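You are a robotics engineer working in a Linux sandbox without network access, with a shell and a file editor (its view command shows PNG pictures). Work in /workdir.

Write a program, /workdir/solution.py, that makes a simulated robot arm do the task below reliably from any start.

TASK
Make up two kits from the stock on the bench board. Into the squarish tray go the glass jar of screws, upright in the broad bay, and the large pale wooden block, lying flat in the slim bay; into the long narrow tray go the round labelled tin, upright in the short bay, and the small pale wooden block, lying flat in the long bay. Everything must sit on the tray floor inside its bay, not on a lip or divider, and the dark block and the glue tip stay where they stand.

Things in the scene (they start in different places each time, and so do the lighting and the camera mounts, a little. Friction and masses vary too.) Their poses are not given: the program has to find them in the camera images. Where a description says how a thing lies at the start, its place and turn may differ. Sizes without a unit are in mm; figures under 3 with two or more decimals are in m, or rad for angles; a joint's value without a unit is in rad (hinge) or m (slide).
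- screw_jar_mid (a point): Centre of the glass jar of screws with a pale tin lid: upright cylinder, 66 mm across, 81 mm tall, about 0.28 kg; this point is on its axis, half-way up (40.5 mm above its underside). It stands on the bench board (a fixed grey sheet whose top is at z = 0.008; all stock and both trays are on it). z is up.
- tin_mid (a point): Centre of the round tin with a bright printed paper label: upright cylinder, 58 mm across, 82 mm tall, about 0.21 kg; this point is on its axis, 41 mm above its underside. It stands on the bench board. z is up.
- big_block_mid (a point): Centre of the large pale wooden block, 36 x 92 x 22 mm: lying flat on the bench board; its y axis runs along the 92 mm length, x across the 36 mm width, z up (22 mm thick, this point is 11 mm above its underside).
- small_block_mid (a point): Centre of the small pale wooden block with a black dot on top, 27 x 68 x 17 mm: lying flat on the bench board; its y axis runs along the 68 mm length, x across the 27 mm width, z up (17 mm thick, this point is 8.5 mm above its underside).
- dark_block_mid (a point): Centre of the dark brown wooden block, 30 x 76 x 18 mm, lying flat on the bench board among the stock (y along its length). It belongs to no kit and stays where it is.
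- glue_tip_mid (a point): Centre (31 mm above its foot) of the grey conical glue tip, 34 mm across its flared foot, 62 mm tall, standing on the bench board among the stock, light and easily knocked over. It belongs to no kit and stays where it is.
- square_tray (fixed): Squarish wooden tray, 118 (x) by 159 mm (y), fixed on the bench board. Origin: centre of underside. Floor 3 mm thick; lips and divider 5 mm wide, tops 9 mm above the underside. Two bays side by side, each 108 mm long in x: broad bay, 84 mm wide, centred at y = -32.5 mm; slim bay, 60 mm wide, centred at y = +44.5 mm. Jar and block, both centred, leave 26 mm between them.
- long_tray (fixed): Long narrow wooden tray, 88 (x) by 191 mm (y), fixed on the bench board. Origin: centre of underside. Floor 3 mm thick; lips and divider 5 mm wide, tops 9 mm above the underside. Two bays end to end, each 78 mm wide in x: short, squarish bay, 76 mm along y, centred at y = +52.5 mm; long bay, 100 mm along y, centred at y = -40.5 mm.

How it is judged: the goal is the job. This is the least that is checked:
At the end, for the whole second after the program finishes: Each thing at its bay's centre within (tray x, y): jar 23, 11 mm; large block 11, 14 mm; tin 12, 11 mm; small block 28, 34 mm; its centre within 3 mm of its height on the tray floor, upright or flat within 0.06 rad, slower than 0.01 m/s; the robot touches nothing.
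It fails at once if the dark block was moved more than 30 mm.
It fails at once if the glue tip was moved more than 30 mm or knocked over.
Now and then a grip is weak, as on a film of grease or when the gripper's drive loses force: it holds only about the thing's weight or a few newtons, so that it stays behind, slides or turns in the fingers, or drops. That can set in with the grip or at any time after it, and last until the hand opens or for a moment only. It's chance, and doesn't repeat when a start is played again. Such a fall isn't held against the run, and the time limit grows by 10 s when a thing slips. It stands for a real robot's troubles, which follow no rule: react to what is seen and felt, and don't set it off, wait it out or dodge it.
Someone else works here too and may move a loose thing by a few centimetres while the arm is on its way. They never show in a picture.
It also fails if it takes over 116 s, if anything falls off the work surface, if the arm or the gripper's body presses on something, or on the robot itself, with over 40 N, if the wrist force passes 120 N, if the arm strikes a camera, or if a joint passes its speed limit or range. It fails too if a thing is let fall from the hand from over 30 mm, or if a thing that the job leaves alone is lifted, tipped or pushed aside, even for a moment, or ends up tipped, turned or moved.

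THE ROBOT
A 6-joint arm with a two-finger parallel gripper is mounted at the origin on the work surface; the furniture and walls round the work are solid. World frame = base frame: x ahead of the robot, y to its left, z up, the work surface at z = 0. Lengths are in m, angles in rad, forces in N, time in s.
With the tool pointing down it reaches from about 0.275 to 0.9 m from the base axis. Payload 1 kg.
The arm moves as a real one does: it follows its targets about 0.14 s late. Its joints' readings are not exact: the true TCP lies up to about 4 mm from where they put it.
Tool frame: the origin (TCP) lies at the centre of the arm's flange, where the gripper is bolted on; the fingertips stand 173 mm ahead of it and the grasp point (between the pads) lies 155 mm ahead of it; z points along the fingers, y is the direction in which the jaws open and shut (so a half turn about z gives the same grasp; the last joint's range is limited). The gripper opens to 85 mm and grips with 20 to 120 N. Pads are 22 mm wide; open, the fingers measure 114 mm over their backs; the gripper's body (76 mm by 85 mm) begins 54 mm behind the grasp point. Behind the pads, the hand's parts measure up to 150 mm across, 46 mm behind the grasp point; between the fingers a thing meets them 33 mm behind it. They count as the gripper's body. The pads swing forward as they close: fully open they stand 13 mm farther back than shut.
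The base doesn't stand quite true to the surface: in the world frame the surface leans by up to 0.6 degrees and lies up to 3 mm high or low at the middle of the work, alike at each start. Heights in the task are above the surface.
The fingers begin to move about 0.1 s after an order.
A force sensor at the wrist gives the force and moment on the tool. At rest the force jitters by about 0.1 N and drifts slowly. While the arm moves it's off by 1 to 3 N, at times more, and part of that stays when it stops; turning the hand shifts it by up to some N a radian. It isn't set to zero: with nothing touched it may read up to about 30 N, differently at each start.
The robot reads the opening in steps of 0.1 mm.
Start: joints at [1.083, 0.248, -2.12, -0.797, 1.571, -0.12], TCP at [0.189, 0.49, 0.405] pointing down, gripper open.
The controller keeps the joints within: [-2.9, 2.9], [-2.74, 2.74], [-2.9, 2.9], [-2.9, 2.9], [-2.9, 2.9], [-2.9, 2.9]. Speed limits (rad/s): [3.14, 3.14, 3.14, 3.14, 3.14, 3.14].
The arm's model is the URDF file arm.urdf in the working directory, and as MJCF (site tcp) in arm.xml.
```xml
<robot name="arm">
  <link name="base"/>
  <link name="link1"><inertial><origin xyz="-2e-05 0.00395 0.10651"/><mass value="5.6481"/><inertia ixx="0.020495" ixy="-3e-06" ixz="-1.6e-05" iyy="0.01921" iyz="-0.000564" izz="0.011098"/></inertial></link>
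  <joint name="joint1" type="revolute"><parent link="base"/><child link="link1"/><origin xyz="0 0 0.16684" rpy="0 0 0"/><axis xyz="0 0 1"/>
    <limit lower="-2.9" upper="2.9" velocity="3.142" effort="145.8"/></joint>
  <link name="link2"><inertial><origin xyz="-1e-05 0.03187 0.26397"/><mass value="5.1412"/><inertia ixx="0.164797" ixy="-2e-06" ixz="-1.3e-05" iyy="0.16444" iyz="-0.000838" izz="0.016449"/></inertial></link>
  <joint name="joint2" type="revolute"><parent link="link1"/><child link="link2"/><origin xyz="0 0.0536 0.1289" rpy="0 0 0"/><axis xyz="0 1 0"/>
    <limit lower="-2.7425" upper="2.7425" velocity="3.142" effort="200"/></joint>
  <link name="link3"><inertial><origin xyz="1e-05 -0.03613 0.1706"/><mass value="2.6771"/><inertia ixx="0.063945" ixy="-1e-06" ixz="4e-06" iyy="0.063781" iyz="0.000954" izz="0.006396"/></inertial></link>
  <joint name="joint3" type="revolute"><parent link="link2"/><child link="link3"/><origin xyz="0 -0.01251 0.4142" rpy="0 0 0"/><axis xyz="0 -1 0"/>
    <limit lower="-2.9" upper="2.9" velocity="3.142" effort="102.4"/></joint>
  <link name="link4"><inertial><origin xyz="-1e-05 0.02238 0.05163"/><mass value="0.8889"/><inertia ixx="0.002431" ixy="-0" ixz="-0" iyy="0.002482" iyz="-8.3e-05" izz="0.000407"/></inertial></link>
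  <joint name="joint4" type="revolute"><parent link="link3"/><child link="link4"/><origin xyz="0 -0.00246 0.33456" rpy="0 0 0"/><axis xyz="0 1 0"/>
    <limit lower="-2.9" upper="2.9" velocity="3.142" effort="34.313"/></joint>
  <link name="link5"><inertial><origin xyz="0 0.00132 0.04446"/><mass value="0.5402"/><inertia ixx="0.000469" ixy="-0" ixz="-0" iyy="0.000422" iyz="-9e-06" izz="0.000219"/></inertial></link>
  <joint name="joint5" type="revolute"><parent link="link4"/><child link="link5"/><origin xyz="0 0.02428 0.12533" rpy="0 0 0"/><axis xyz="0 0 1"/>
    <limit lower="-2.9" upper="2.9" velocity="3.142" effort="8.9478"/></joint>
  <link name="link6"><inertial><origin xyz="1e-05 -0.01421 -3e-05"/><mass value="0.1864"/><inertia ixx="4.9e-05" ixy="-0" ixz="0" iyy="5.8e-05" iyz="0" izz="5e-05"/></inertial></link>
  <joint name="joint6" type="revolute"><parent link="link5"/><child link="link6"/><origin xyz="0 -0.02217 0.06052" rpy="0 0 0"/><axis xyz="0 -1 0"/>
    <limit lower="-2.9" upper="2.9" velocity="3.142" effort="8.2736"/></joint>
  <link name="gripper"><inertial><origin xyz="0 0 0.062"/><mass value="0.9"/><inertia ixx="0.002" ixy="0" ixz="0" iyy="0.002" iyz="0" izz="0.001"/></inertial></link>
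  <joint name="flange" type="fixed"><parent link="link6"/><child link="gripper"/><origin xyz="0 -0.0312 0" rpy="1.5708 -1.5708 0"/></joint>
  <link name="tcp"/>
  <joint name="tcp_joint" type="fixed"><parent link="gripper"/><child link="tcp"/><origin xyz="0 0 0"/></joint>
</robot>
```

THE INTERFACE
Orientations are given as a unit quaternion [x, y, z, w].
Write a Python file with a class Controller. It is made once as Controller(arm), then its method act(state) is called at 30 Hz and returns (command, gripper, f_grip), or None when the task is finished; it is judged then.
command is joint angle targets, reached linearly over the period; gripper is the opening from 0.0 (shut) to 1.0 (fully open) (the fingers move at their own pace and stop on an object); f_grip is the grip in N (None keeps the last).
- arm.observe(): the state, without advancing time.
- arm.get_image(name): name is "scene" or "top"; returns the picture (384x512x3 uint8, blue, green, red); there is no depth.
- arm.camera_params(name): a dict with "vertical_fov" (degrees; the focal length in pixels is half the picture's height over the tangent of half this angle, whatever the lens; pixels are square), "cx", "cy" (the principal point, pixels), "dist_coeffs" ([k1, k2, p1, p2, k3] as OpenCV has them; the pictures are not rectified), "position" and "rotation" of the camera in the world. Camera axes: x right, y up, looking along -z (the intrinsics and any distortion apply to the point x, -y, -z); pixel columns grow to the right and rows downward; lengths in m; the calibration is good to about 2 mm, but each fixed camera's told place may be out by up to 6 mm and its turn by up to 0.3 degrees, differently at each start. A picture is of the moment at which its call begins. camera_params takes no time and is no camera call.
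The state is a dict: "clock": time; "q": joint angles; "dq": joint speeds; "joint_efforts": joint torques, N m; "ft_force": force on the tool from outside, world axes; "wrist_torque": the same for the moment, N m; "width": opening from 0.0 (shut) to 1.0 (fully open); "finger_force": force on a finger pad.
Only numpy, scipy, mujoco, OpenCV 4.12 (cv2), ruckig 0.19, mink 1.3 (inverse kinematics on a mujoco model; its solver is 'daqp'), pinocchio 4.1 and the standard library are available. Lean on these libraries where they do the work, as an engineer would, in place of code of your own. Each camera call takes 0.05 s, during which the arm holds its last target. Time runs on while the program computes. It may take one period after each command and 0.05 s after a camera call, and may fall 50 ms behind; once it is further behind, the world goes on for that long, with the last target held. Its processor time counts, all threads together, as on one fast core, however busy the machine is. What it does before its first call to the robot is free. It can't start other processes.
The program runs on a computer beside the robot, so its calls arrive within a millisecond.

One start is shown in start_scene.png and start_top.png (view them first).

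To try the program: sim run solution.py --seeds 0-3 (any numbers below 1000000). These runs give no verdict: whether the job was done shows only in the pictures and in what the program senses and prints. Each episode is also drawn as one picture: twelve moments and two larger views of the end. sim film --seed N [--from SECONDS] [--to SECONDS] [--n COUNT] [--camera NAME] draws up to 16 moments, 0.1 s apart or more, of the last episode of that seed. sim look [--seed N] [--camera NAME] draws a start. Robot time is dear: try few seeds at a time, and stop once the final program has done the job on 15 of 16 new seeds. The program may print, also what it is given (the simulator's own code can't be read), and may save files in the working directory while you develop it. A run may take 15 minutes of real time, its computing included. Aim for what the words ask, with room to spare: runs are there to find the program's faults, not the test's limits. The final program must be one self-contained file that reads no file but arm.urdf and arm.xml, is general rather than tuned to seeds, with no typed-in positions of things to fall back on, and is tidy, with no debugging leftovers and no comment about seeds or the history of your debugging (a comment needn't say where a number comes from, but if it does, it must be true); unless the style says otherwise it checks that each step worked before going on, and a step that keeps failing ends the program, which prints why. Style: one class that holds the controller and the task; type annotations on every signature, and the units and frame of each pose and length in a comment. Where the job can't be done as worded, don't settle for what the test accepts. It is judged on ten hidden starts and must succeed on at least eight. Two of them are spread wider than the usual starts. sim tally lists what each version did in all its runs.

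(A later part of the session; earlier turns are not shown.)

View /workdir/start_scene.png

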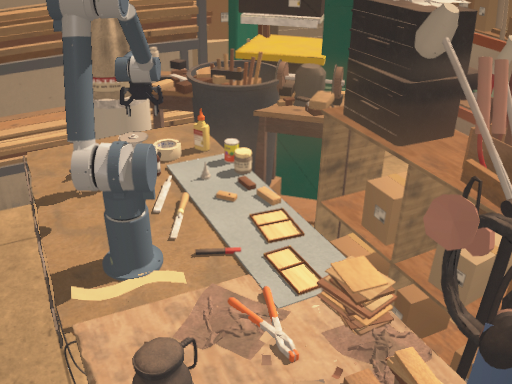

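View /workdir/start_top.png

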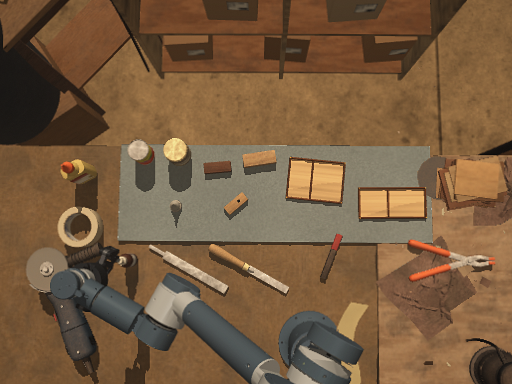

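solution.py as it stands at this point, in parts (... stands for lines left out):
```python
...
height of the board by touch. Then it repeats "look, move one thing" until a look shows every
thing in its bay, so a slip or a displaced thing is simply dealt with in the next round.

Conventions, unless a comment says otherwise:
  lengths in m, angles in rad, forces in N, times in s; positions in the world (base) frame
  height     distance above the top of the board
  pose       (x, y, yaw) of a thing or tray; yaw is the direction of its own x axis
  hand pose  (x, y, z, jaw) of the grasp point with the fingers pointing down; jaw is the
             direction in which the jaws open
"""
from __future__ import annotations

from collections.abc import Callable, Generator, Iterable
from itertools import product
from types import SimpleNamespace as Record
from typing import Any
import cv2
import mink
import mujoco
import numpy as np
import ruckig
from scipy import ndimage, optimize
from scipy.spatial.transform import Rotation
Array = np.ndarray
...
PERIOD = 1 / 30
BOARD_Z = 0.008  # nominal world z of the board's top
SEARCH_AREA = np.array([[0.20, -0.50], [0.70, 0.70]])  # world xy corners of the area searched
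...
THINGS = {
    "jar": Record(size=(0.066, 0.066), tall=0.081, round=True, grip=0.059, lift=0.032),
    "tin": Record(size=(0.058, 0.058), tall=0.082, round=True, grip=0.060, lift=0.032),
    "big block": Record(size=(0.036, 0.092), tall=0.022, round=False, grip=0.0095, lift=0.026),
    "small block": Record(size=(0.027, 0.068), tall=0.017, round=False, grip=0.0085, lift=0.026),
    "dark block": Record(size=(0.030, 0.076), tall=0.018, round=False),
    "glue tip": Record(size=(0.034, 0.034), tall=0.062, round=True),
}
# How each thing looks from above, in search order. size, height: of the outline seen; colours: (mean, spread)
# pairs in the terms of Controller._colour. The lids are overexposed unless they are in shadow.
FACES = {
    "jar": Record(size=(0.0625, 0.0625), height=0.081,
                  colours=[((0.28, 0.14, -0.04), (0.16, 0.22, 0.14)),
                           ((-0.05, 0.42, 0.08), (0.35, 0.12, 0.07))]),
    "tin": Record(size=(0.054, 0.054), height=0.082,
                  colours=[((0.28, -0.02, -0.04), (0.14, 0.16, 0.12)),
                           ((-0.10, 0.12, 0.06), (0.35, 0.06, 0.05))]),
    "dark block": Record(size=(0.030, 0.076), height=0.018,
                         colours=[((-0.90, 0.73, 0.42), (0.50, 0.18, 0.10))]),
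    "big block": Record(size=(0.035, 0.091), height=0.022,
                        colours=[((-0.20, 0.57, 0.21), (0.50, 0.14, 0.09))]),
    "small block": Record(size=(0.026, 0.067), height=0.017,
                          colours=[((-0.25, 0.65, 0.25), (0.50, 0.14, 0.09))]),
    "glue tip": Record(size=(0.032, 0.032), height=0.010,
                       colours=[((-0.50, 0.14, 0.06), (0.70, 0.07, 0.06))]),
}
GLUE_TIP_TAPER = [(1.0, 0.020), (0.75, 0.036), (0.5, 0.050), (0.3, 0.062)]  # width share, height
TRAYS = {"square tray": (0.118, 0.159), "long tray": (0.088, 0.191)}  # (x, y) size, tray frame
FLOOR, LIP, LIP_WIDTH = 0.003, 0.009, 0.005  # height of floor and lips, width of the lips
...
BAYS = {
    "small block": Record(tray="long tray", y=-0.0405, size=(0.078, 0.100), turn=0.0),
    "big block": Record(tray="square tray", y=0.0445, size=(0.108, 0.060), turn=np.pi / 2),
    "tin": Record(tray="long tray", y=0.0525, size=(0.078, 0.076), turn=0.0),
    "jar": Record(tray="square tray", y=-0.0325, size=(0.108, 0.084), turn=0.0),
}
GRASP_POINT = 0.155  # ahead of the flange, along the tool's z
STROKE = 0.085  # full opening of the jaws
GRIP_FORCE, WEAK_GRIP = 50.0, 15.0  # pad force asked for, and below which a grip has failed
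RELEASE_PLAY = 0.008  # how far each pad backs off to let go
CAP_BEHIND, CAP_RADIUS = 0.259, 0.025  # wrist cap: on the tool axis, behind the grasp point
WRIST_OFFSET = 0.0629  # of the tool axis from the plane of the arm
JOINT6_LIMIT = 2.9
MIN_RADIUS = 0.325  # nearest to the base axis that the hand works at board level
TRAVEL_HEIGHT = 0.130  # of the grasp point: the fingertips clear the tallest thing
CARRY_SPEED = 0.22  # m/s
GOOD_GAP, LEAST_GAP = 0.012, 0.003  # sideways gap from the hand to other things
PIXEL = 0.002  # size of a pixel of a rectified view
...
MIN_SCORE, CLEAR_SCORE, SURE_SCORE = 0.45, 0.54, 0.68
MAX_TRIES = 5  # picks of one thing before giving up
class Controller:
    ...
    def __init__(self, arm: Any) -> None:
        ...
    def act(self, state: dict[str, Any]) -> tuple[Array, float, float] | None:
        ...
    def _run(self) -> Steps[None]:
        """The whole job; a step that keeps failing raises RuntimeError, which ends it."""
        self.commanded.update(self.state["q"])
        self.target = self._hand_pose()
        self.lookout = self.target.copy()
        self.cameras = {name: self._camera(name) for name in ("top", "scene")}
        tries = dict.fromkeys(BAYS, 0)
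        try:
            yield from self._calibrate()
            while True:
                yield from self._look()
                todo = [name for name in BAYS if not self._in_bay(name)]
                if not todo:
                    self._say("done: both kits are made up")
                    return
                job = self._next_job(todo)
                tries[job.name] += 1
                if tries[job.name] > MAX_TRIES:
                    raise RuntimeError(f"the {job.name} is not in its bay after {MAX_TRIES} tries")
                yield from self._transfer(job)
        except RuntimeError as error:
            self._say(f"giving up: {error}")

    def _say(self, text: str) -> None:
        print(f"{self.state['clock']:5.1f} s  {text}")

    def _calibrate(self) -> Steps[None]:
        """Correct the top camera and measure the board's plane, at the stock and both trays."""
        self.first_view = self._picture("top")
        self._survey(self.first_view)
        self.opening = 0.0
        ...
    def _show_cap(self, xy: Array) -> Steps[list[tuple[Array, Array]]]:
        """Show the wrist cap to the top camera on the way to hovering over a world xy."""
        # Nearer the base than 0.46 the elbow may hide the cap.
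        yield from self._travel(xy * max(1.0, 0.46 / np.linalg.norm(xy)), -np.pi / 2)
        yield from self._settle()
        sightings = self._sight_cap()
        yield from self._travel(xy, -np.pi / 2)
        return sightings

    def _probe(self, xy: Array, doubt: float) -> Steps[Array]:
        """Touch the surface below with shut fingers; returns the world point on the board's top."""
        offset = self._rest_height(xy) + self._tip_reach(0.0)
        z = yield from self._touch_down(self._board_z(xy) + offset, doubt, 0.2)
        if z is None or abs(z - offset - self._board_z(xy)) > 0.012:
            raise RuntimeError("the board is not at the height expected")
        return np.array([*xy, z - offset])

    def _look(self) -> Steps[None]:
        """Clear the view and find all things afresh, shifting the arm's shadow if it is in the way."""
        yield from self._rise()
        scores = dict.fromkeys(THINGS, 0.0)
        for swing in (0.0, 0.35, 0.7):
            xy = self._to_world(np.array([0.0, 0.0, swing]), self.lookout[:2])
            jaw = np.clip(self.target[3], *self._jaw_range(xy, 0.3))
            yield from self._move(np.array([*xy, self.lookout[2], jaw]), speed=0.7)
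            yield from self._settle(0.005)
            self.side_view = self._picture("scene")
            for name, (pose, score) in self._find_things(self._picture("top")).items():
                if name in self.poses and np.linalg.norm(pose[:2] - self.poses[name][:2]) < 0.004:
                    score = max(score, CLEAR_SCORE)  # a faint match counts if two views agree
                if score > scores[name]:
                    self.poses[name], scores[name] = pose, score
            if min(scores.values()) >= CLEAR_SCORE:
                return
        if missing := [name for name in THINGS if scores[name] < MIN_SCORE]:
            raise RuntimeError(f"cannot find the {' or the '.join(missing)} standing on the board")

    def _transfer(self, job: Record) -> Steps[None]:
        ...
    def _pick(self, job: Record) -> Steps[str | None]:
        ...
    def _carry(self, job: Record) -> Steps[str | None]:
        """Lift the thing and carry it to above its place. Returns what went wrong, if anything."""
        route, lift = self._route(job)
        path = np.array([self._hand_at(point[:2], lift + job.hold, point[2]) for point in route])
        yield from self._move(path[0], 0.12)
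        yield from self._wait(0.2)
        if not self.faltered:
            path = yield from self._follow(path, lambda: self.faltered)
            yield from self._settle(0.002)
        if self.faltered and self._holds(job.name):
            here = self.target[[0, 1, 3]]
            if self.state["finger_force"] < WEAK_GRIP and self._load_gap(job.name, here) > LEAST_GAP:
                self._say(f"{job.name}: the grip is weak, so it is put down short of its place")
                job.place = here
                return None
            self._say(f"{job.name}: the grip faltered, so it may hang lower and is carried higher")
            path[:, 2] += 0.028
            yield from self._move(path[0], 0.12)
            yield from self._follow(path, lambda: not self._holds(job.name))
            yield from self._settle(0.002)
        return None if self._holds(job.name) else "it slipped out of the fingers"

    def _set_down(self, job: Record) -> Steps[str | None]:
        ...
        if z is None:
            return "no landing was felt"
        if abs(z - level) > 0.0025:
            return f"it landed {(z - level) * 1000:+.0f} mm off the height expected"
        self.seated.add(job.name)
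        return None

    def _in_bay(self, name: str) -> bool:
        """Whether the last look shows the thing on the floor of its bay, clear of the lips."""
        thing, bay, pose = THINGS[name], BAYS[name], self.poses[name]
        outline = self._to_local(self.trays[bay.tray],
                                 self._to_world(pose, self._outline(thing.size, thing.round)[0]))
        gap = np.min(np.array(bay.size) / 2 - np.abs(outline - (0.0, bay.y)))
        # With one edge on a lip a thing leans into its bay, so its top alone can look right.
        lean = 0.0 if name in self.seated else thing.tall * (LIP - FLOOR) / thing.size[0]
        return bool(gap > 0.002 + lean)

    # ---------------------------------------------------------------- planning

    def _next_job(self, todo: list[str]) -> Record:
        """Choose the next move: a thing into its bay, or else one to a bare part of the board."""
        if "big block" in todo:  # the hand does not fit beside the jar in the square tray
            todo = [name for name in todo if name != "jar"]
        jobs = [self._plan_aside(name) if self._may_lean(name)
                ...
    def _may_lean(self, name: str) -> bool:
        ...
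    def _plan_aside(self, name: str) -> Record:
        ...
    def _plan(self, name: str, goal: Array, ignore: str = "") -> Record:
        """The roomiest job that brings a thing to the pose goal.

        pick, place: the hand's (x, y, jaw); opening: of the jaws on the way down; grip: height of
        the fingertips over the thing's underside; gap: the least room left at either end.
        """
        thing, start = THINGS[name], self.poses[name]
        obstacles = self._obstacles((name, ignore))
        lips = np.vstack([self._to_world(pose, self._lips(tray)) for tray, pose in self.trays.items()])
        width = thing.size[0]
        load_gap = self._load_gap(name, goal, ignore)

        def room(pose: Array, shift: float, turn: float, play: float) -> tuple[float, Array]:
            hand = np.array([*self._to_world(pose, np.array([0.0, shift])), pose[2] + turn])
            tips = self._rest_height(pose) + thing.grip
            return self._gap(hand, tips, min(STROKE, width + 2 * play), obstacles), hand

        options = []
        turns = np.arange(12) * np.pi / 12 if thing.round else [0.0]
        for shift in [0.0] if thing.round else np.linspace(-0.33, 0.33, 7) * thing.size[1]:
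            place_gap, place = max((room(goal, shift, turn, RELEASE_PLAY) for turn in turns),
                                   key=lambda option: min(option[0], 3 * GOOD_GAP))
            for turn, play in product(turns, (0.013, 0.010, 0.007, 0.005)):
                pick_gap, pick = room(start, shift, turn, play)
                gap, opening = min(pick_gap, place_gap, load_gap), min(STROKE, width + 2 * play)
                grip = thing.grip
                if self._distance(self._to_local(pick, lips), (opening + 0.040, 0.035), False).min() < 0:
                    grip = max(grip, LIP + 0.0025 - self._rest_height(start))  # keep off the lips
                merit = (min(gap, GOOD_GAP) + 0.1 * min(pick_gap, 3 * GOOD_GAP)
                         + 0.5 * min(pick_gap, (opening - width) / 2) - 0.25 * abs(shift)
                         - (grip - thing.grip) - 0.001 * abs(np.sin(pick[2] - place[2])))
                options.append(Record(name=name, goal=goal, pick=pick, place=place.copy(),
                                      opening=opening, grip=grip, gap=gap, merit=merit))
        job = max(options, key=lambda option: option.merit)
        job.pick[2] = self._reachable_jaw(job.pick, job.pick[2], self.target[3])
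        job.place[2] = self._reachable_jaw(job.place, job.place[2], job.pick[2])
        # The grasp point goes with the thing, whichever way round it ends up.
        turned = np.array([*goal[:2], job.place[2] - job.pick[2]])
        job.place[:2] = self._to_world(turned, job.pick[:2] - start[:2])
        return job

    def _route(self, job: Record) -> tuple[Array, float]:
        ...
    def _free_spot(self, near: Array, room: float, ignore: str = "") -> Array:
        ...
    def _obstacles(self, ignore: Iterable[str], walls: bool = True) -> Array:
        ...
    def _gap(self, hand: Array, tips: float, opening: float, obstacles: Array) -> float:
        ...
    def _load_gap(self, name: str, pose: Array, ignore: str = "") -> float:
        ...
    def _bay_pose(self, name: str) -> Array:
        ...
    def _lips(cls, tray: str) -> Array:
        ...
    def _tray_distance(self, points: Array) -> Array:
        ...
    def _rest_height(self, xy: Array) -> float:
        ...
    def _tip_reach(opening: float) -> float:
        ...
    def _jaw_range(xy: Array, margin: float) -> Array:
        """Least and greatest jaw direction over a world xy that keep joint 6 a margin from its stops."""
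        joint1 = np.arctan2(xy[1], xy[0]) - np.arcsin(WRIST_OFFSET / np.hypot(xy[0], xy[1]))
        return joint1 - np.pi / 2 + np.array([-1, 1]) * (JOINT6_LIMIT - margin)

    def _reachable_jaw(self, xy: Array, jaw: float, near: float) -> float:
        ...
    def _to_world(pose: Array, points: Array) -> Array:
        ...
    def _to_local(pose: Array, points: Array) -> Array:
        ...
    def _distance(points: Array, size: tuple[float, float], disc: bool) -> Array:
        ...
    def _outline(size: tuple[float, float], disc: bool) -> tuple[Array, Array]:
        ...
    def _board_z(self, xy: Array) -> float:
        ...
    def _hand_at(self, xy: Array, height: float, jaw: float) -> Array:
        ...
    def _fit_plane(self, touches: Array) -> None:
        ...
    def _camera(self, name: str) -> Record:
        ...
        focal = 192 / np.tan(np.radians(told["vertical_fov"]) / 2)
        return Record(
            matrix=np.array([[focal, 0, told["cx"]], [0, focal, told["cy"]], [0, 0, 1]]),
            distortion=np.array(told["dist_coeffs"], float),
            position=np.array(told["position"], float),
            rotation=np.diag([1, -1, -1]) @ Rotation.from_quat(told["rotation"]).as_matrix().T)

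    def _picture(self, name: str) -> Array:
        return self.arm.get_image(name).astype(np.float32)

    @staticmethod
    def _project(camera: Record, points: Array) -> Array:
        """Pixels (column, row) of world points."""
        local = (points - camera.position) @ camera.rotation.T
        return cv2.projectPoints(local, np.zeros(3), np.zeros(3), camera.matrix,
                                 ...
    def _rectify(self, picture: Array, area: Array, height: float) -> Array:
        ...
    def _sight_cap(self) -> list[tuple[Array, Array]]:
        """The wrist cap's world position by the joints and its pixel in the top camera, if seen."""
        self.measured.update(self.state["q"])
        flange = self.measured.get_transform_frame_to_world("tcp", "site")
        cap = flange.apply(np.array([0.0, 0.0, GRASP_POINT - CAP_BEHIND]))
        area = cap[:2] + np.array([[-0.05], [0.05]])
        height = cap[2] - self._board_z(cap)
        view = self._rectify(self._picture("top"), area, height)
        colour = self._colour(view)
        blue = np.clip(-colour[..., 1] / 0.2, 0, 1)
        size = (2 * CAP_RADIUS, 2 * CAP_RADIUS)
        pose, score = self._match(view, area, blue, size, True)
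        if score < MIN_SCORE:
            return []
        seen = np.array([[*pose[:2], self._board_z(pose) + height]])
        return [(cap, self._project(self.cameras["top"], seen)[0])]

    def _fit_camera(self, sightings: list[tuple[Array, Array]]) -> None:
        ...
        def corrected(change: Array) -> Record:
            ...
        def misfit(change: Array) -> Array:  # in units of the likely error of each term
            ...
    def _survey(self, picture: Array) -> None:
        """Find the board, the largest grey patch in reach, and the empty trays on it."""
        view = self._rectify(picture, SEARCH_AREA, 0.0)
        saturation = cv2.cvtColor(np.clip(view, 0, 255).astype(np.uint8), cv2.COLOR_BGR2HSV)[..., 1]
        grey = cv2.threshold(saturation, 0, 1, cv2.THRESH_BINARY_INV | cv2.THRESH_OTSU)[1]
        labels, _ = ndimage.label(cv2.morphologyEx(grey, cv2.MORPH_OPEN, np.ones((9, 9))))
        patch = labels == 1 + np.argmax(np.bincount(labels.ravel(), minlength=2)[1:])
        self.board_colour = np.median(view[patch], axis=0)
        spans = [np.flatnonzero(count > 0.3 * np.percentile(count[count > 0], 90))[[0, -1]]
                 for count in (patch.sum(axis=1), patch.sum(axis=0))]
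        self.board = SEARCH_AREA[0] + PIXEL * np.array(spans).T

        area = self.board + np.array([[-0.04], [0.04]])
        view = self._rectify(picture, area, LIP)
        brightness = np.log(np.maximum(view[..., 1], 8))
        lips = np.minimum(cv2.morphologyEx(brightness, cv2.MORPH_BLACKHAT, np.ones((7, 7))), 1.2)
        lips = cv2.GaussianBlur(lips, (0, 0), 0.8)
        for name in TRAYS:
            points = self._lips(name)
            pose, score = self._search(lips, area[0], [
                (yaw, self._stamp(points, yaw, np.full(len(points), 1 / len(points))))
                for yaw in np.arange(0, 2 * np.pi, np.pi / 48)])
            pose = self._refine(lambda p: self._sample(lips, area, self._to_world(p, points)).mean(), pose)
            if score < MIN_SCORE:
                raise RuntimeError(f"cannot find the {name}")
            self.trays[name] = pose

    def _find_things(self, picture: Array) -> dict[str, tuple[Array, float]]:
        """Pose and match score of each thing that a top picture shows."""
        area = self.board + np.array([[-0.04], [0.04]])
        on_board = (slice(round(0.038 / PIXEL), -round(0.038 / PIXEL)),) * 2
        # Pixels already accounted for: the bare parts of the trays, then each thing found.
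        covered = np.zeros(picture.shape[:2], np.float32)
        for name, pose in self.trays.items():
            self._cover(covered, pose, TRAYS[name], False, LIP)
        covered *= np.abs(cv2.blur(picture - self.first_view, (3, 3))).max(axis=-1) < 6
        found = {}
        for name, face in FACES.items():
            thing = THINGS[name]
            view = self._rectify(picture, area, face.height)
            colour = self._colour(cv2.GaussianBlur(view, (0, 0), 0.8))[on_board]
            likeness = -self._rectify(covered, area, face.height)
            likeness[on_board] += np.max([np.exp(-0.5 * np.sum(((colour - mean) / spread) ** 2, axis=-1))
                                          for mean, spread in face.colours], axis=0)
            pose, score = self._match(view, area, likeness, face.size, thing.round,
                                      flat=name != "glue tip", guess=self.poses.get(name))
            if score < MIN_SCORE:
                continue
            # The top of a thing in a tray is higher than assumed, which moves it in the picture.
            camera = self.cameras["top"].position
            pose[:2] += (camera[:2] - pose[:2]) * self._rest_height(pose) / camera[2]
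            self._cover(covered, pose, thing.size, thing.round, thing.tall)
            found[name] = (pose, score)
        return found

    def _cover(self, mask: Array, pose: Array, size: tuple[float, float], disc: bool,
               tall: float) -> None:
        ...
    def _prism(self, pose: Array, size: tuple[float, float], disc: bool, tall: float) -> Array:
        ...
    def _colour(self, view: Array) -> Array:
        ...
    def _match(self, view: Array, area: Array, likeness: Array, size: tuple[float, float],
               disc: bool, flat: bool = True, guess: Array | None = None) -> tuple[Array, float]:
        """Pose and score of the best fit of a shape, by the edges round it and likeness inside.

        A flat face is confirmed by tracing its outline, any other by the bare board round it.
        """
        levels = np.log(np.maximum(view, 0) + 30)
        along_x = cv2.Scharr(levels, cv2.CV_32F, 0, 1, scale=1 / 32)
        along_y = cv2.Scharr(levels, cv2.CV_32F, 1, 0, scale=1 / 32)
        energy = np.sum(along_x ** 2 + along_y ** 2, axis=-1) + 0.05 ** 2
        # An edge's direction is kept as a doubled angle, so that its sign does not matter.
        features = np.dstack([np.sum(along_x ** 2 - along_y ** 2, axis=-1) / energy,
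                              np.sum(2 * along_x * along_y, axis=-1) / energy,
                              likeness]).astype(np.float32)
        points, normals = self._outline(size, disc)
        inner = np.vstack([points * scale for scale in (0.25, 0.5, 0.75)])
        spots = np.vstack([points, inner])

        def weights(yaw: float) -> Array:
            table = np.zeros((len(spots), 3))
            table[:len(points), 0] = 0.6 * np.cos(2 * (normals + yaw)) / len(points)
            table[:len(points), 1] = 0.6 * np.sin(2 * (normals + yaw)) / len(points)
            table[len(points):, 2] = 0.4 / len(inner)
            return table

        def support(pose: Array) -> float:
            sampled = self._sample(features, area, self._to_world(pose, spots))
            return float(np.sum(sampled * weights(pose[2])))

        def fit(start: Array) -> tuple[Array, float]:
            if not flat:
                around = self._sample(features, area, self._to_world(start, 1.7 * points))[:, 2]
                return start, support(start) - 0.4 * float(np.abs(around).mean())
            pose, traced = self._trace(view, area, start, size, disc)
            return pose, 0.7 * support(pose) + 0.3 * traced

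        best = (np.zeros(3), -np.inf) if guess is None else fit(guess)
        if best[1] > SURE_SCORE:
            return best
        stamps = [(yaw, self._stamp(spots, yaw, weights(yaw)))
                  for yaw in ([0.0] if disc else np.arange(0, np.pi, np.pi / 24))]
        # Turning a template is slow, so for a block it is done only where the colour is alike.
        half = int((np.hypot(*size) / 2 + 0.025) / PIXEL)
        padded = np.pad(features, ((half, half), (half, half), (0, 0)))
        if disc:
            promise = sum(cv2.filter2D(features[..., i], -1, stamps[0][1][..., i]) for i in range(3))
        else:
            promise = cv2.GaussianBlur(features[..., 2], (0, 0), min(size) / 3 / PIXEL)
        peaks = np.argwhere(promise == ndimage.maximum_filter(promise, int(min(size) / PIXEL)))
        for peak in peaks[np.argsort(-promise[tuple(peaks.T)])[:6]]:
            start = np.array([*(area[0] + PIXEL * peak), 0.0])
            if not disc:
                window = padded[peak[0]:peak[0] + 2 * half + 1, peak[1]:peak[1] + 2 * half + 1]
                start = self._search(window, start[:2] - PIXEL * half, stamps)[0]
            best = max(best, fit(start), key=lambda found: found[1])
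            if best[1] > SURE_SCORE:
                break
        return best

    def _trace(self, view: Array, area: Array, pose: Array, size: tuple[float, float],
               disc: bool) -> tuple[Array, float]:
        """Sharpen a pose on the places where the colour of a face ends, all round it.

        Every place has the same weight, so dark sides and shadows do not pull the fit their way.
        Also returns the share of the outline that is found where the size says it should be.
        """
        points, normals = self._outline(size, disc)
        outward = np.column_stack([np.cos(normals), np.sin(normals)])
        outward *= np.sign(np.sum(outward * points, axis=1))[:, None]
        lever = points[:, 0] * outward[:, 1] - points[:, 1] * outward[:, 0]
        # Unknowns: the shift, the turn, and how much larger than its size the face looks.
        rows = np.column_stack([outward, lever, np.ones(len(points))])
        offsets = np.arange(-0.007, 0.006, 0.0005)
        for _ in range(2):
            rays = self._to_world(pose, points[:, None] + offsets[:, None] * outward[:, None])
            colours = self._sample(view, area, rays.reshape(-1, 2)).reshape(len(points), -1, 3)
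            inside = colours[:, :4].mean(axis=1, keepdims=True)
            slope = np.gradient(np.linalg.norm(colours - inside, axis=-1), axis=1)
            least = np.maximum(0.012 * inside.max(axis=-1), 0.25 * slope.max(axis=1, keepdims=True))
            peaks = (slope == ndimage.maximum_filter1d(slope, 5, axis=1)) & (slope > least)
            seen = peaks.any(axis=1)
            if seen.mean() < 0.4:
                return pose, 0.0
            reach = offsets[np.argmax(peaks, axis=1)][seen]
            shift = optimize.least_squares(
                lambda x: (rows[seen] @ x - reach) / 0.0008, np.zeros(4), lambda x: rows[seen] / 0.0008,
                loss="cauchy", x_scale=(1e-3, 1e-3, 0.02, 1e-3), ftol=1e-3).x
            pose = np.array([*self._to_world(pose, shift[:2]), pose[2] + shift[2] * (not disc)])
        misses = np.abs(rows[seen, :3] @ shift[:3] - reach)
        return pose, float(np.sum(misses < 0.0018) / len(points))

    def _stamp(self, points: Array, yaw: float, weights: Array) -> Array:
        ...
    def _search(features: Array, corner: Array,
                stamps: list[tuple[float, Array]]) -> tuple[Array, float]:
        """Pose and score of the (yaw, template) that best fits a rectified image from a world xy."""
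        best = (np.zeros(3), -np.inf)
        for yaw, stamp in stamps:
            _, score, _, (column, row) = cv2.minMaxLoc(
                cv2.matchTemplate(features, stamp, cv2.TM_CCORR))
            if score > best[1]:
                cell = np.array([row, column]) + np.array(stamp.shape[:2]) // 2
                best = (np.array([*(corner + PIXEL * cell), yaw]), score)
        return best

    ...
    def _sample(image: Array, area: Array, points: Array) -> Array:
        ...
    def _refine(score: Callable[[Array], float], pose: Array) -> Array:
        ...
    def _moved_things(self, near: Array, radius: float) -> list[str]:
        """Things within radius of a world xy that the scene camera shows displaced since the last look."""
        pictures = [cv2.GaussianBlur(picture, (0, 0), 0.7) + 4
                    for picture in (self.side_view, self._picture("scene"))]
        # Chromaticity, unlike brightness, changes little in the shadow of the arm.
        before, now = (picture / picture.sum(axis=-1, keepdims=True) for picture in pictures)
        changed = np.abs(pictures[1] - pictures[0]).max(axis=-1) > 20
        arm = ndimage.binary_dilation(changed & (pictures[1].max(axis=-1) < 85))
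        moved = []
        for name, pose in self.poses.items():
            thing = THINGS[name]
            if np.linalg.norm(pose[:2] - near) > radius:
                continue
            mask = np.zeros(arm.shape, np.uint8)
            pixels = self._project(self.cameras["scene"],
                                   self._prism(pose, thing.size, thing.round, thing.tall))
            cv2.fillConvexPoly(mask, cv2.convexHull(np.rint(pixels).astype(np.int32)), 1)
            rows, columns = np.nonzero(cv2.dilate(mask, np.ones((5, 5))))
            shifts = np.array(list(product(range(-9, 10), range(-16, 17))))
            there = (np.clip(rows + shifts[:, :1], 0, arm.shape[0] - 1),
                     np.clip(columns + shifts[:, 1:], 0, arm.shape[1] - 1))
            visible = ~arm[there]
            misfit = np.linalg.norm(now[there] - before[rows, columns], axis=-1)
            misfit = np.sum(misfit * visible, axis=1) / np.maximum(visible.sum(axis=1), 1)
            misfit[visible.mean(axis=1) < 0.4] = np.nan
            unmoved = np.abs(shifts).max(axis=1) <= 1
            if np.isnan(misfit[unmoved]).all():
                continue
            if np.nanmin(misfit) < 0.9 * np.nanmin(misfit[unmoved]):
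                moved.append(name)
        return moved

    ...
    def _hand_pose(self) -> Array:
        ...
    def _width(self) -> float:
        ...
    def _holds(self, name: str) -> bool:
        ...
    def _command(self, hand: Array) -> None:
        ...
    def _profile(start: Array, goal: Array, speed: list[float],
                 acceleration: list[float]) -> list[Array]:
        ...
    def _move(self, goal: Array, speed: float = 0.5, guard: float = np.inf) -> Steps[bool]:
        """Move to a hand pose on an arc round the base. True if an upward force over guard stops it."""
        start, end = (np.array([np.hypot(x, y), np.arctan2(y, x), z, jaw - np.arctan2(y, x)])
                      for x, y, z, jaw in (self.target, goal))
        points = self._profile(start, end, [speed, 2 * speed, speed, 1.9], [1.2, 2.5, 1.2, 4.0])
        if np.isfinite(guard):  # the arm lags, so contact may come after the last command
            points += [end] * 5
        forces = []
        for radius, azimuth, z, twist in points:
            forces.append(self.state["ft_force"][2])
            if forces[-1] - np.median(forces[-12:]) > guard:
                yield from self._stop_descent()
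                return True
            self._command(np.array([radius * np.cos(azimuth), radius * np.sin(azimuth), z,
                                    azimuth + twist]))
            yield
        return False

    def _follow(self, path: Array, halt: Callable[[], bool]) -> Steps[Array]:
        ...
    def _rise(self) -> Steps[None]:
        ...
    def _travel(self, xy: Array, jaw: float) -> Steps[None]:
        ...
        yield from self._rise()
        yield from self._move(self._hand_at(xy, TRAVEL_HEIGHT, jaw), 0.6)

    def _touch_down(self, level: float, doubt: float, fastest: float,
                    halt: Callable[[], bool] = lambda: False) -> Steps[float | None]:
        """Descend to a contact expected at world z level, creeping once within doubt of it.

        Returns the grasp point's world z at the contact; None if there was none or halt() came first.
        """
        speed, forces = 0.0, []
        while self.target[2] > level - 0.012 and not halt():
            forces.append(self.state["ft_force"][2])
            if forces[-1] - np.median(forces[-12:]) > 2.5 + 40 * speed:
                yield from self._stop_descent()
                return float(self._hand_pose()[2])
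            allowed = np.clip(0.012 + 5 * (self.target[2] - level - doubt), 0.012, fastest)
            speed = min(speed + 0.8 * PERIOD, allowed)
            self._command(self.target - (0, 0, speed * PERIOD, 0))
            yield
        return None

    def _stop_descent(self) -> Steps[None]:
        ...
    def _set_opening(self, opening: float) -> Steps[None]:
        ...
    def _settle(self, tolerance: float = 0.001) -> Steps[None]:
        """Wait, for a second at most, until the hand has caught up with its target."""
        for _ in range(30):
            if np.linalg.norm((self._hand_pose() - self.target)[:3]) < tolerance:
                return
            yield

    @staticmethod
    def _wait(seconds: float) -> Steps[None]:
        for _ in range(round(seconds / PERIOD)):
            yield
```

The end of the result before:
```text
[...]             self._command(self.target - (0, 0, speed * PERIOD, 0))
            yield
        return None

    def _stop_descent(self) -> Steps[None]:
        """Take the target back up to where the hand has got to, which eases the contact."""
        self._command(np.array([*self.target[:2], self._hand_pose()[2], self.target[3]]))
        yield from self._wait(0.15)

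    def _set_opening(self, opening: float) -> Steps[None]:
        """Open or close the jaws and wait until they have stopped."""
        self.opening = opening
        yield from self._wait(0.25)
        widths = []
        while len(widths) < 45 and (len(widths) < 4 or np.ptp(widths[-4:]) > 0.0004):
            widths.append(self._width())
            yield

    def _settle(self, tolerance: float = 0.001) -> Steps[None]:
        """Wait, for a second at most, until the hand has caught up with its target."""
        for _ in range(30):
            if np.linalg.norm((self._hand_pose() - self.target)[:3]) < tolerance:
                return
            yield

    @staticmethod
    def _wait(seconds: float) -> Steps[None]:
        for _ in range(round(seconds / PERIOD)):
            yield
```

```bash
cd /workdir; python - <<'E'
s=open('/workdir/solution.py').read()
def rep(a,b,n=1):
    global s
    assert s.count(a)==n,(s.count(a),a); s=s.replace(a,b)
def sub(a,b,new):
    global s
    i=s.index(a); j=s.index(b,i); s=s[:i]+new+s[j:]
rep("np.linalg.norm(xy)), -np.pi / 2)","np.linalg.norm(xy)), 0.0)")
rep("self._travel(xy, -np.pi / 2)","self._travel(xy, 0.0)")
rep('''        tries = dict.fromkeys(BAYS, 0)
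''','''        tries, todo = dict.fromkeys(BAYS, 0), list(BAYS)
''')
rep('''                todo = [name for name in BAYS if not self._in_bay(name)]
''','''                # A thing already passed gets more leeway, so that picture noise does not undo it.
                todo = [name for name in BAYS
                        if self._bay_gap(name) < (0.0025 if name in todo else 0.0005)]
''')
sub("    def _in_bay","    # ---------------------------------------------------------------- planning",'''    def _bay_gap(self, name: str) -> float:
        """Least gap, by the last look, from a thing to the lips of its bay; negative if outside."""
        thing, bay, pose = THINGS[name], BAYS[name], self.poses[name]
        outline = self._to_world(pose, self._outline(thing.size, thing.round)[0])
        outline = self._to_local(self.trays[bay.tray], outline) - (0.0, bay.y)
        gaps = np.array(bay.size) / 2 - np.abs(outline).max(axis=0)  # along the tray's x and y
        if name not in self.seated:
            # With one edge on a lip a thing leans into its bay, so its top alone can look right.
            gaps -= thing.tall * (LIP - FLOOR) / np.ptp(outline, axis=0)
        return float(gaps.min())

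''')
rep('''# How each thing looks from above, in search order. size, height: of the outline seen; colours: (mean, spread)
# pairs in the terms of Controller._colour. The lids are overexposed unless they are in shadow.''','''# How each thing looks from above, in search order. size, height: of the outline seen, in the
# thing's own frame; colours: (mean, spread) pairs in the terms of Controller._colour. The lids
# have two, as they are overexposed unless they are in shadow.''')
rep('''"""Clear the view and find all things afresh, shifting the arm's shadow if it is in the way."""''','''"""Clear the view and find all things afresh; if in doubt, shift the arm's shadow."""''')
rep('''            if self.state["finger_force"] < WEAK_GRIP and self._load_gap(job.name, here) > LEAST_GAP:
''','''            still_weak = self.state["finger_force"] < WEAK_GRIP
            if still_weak and self._load_gap(job.name, here) > LEAST_GAP:
''')
rep('''        lips = np.vstack([self._to_world(pose, self._lips(tray)) for tray, pose in self.trays.items()])
''','''        lips = np.vstack([self._to_world(self.trays[tray], self._lips(tray)) for tray in TRAYS])
''')
rep('''                if self._distance(self._to_local(pick, lips), (opening + 0.040, 0.035), False).min() < 0:
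''','''                fingers = (opening + 0.040, 0.035)  # their footprint, with a margin
                if self._distance(self._to_local(pick, lips), fingers, False).min() < 0:
''')
rep('''"""Least and greatest jaw direction over a world xy that keep joint 6 a margin from its stops."""''','''"""Least and greatest jaw over a world xy that keep joint 6 a margin from its stops."""''')
rep('''            pose = self._refine(lambda p: self._sample(lips, area, self._to_world(p, points)).mean(), pose)
            if score < MIN_SCORE:
                raise RuntimeError(f"cannot find the {name}")
            self.trays[name] = pose
''','''            if score < MIN_SCORE:
                raise RuntimeError(f"cannot find the {name}")
            self.trays[name] = self._refine(
                lambda trial: self._sample(lips, area, self._to_world(trial, points)).mean(), pose)
''')
rep('''            likeness[on_board] += np.max([np.exp(-0.5 * np.sum(((colour - mean) / spread) ** 2, axis=-1))
                                          for mean, spread in face.colours], axis=0)
''','''            unlike = [np.sum(((colour - mean) / spread) ** 2, axis=-1)
                      for mean, spread in face.colours]
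            likeness[on_board] += np.exp(-0.5 * np.min(unlike, axis=0))
''')
rep('''        # Turning a template is slow, so for a block it is done only where the colour is alike.
        half''','''        half''')
rep('''            promise = sum(cv2.filter2D(features[..., i], -1, stamps[0][1][..., i]) for i in range(3))
        else:
''','''            stamp = stamps[0][1]
            promise = sum(cv2.filter2D(features[..., i], -1, stamp[..., i]) for i in range(3))
        else:  # turning a template is slow, so it is done only where the colour is alike
''')
rep('''                lambda x: (rows[seen] @ x - reach) / 0.0008, np.zeros(4), lambda x: rows[seen] / 0.0008,
                loss="cauchy", x_scale''','''                lambda x: (rows[seen] @ x - reach) / 0.0008, np.zeros(4),
                jac=lambda x: rows[seen] / 0.0008,
                loss="cauchy", x_scale''')
rep('''"""Pose and score of the (yaw, template) that best fits a rectified image from a world xy."""''','''"""Pose and score of the best (yaw, template) in an image starting at a world xy corner."""''')
rep('''"""Things within radius of a world xy that the scene camera shows displaced since the last look."""''','''"""Things within radius of a world xy that, by the scene camera, moved since the look."""''')
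rep('''"""Move to a hand pose on an arc round the base. True if an upward force over guard stops it."""''','''"""Move to a hand pose on an arc round the base, at up to speed (m/s) outward and upward.

        Returns True if a rise of more than guard in the upward force has cut the move short.
        """''')
rep('''        Returns the grasp point's world z at the contact; None if there was none or halt() came first.
''','''        fastest is in m/s. Returns the grasp point's world z at the contact, or None if there was
        none or halt() came first.
''')
rep('''    def _say(self, text: str) -> None:
''','''    def _say(self, text: str) -> None:
        """Print a line of the log."""
''')
rep('''    def _picture(self, name: str) -> Array:
''','''    def _picture(self, name: str) -> Array:
        """A camera's picture as floats: blue, green, red, from 0 to 255."""
''')
rep('''    def _wait(seconds: float) -> Steps[None]:
''','''    def _wait(seconds: float) -> Steps[None]:
        """Hold the last command."""
''')
rep('''returns the world point on the board's top."""''','''returns a world point on the board's top."""''')
rep('''  hand pose  (x''','''  area       the lower and upper world xy corners of a rectangle
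  size       extent along the x and y axes of the thing's or tray's own frame
  hand pose  (x''')
open('/workdir/solution.py','w').write(s)
E
awk 'length>100{print FILENAME": "FNR": "length}' solution.py; python dev/off.py plan > dev/off.txt; grep -E '(tin|jar)' dev/off.txt | awk '{print $1,$(NF-1)}' | sort | uniq -c
```

View /workdir/pics/o1.png

```text
     15 jar 0.032
     30 jar 0.038
     34 tin 0.032
     10 tin 0.038
      1 tin 0.1
```

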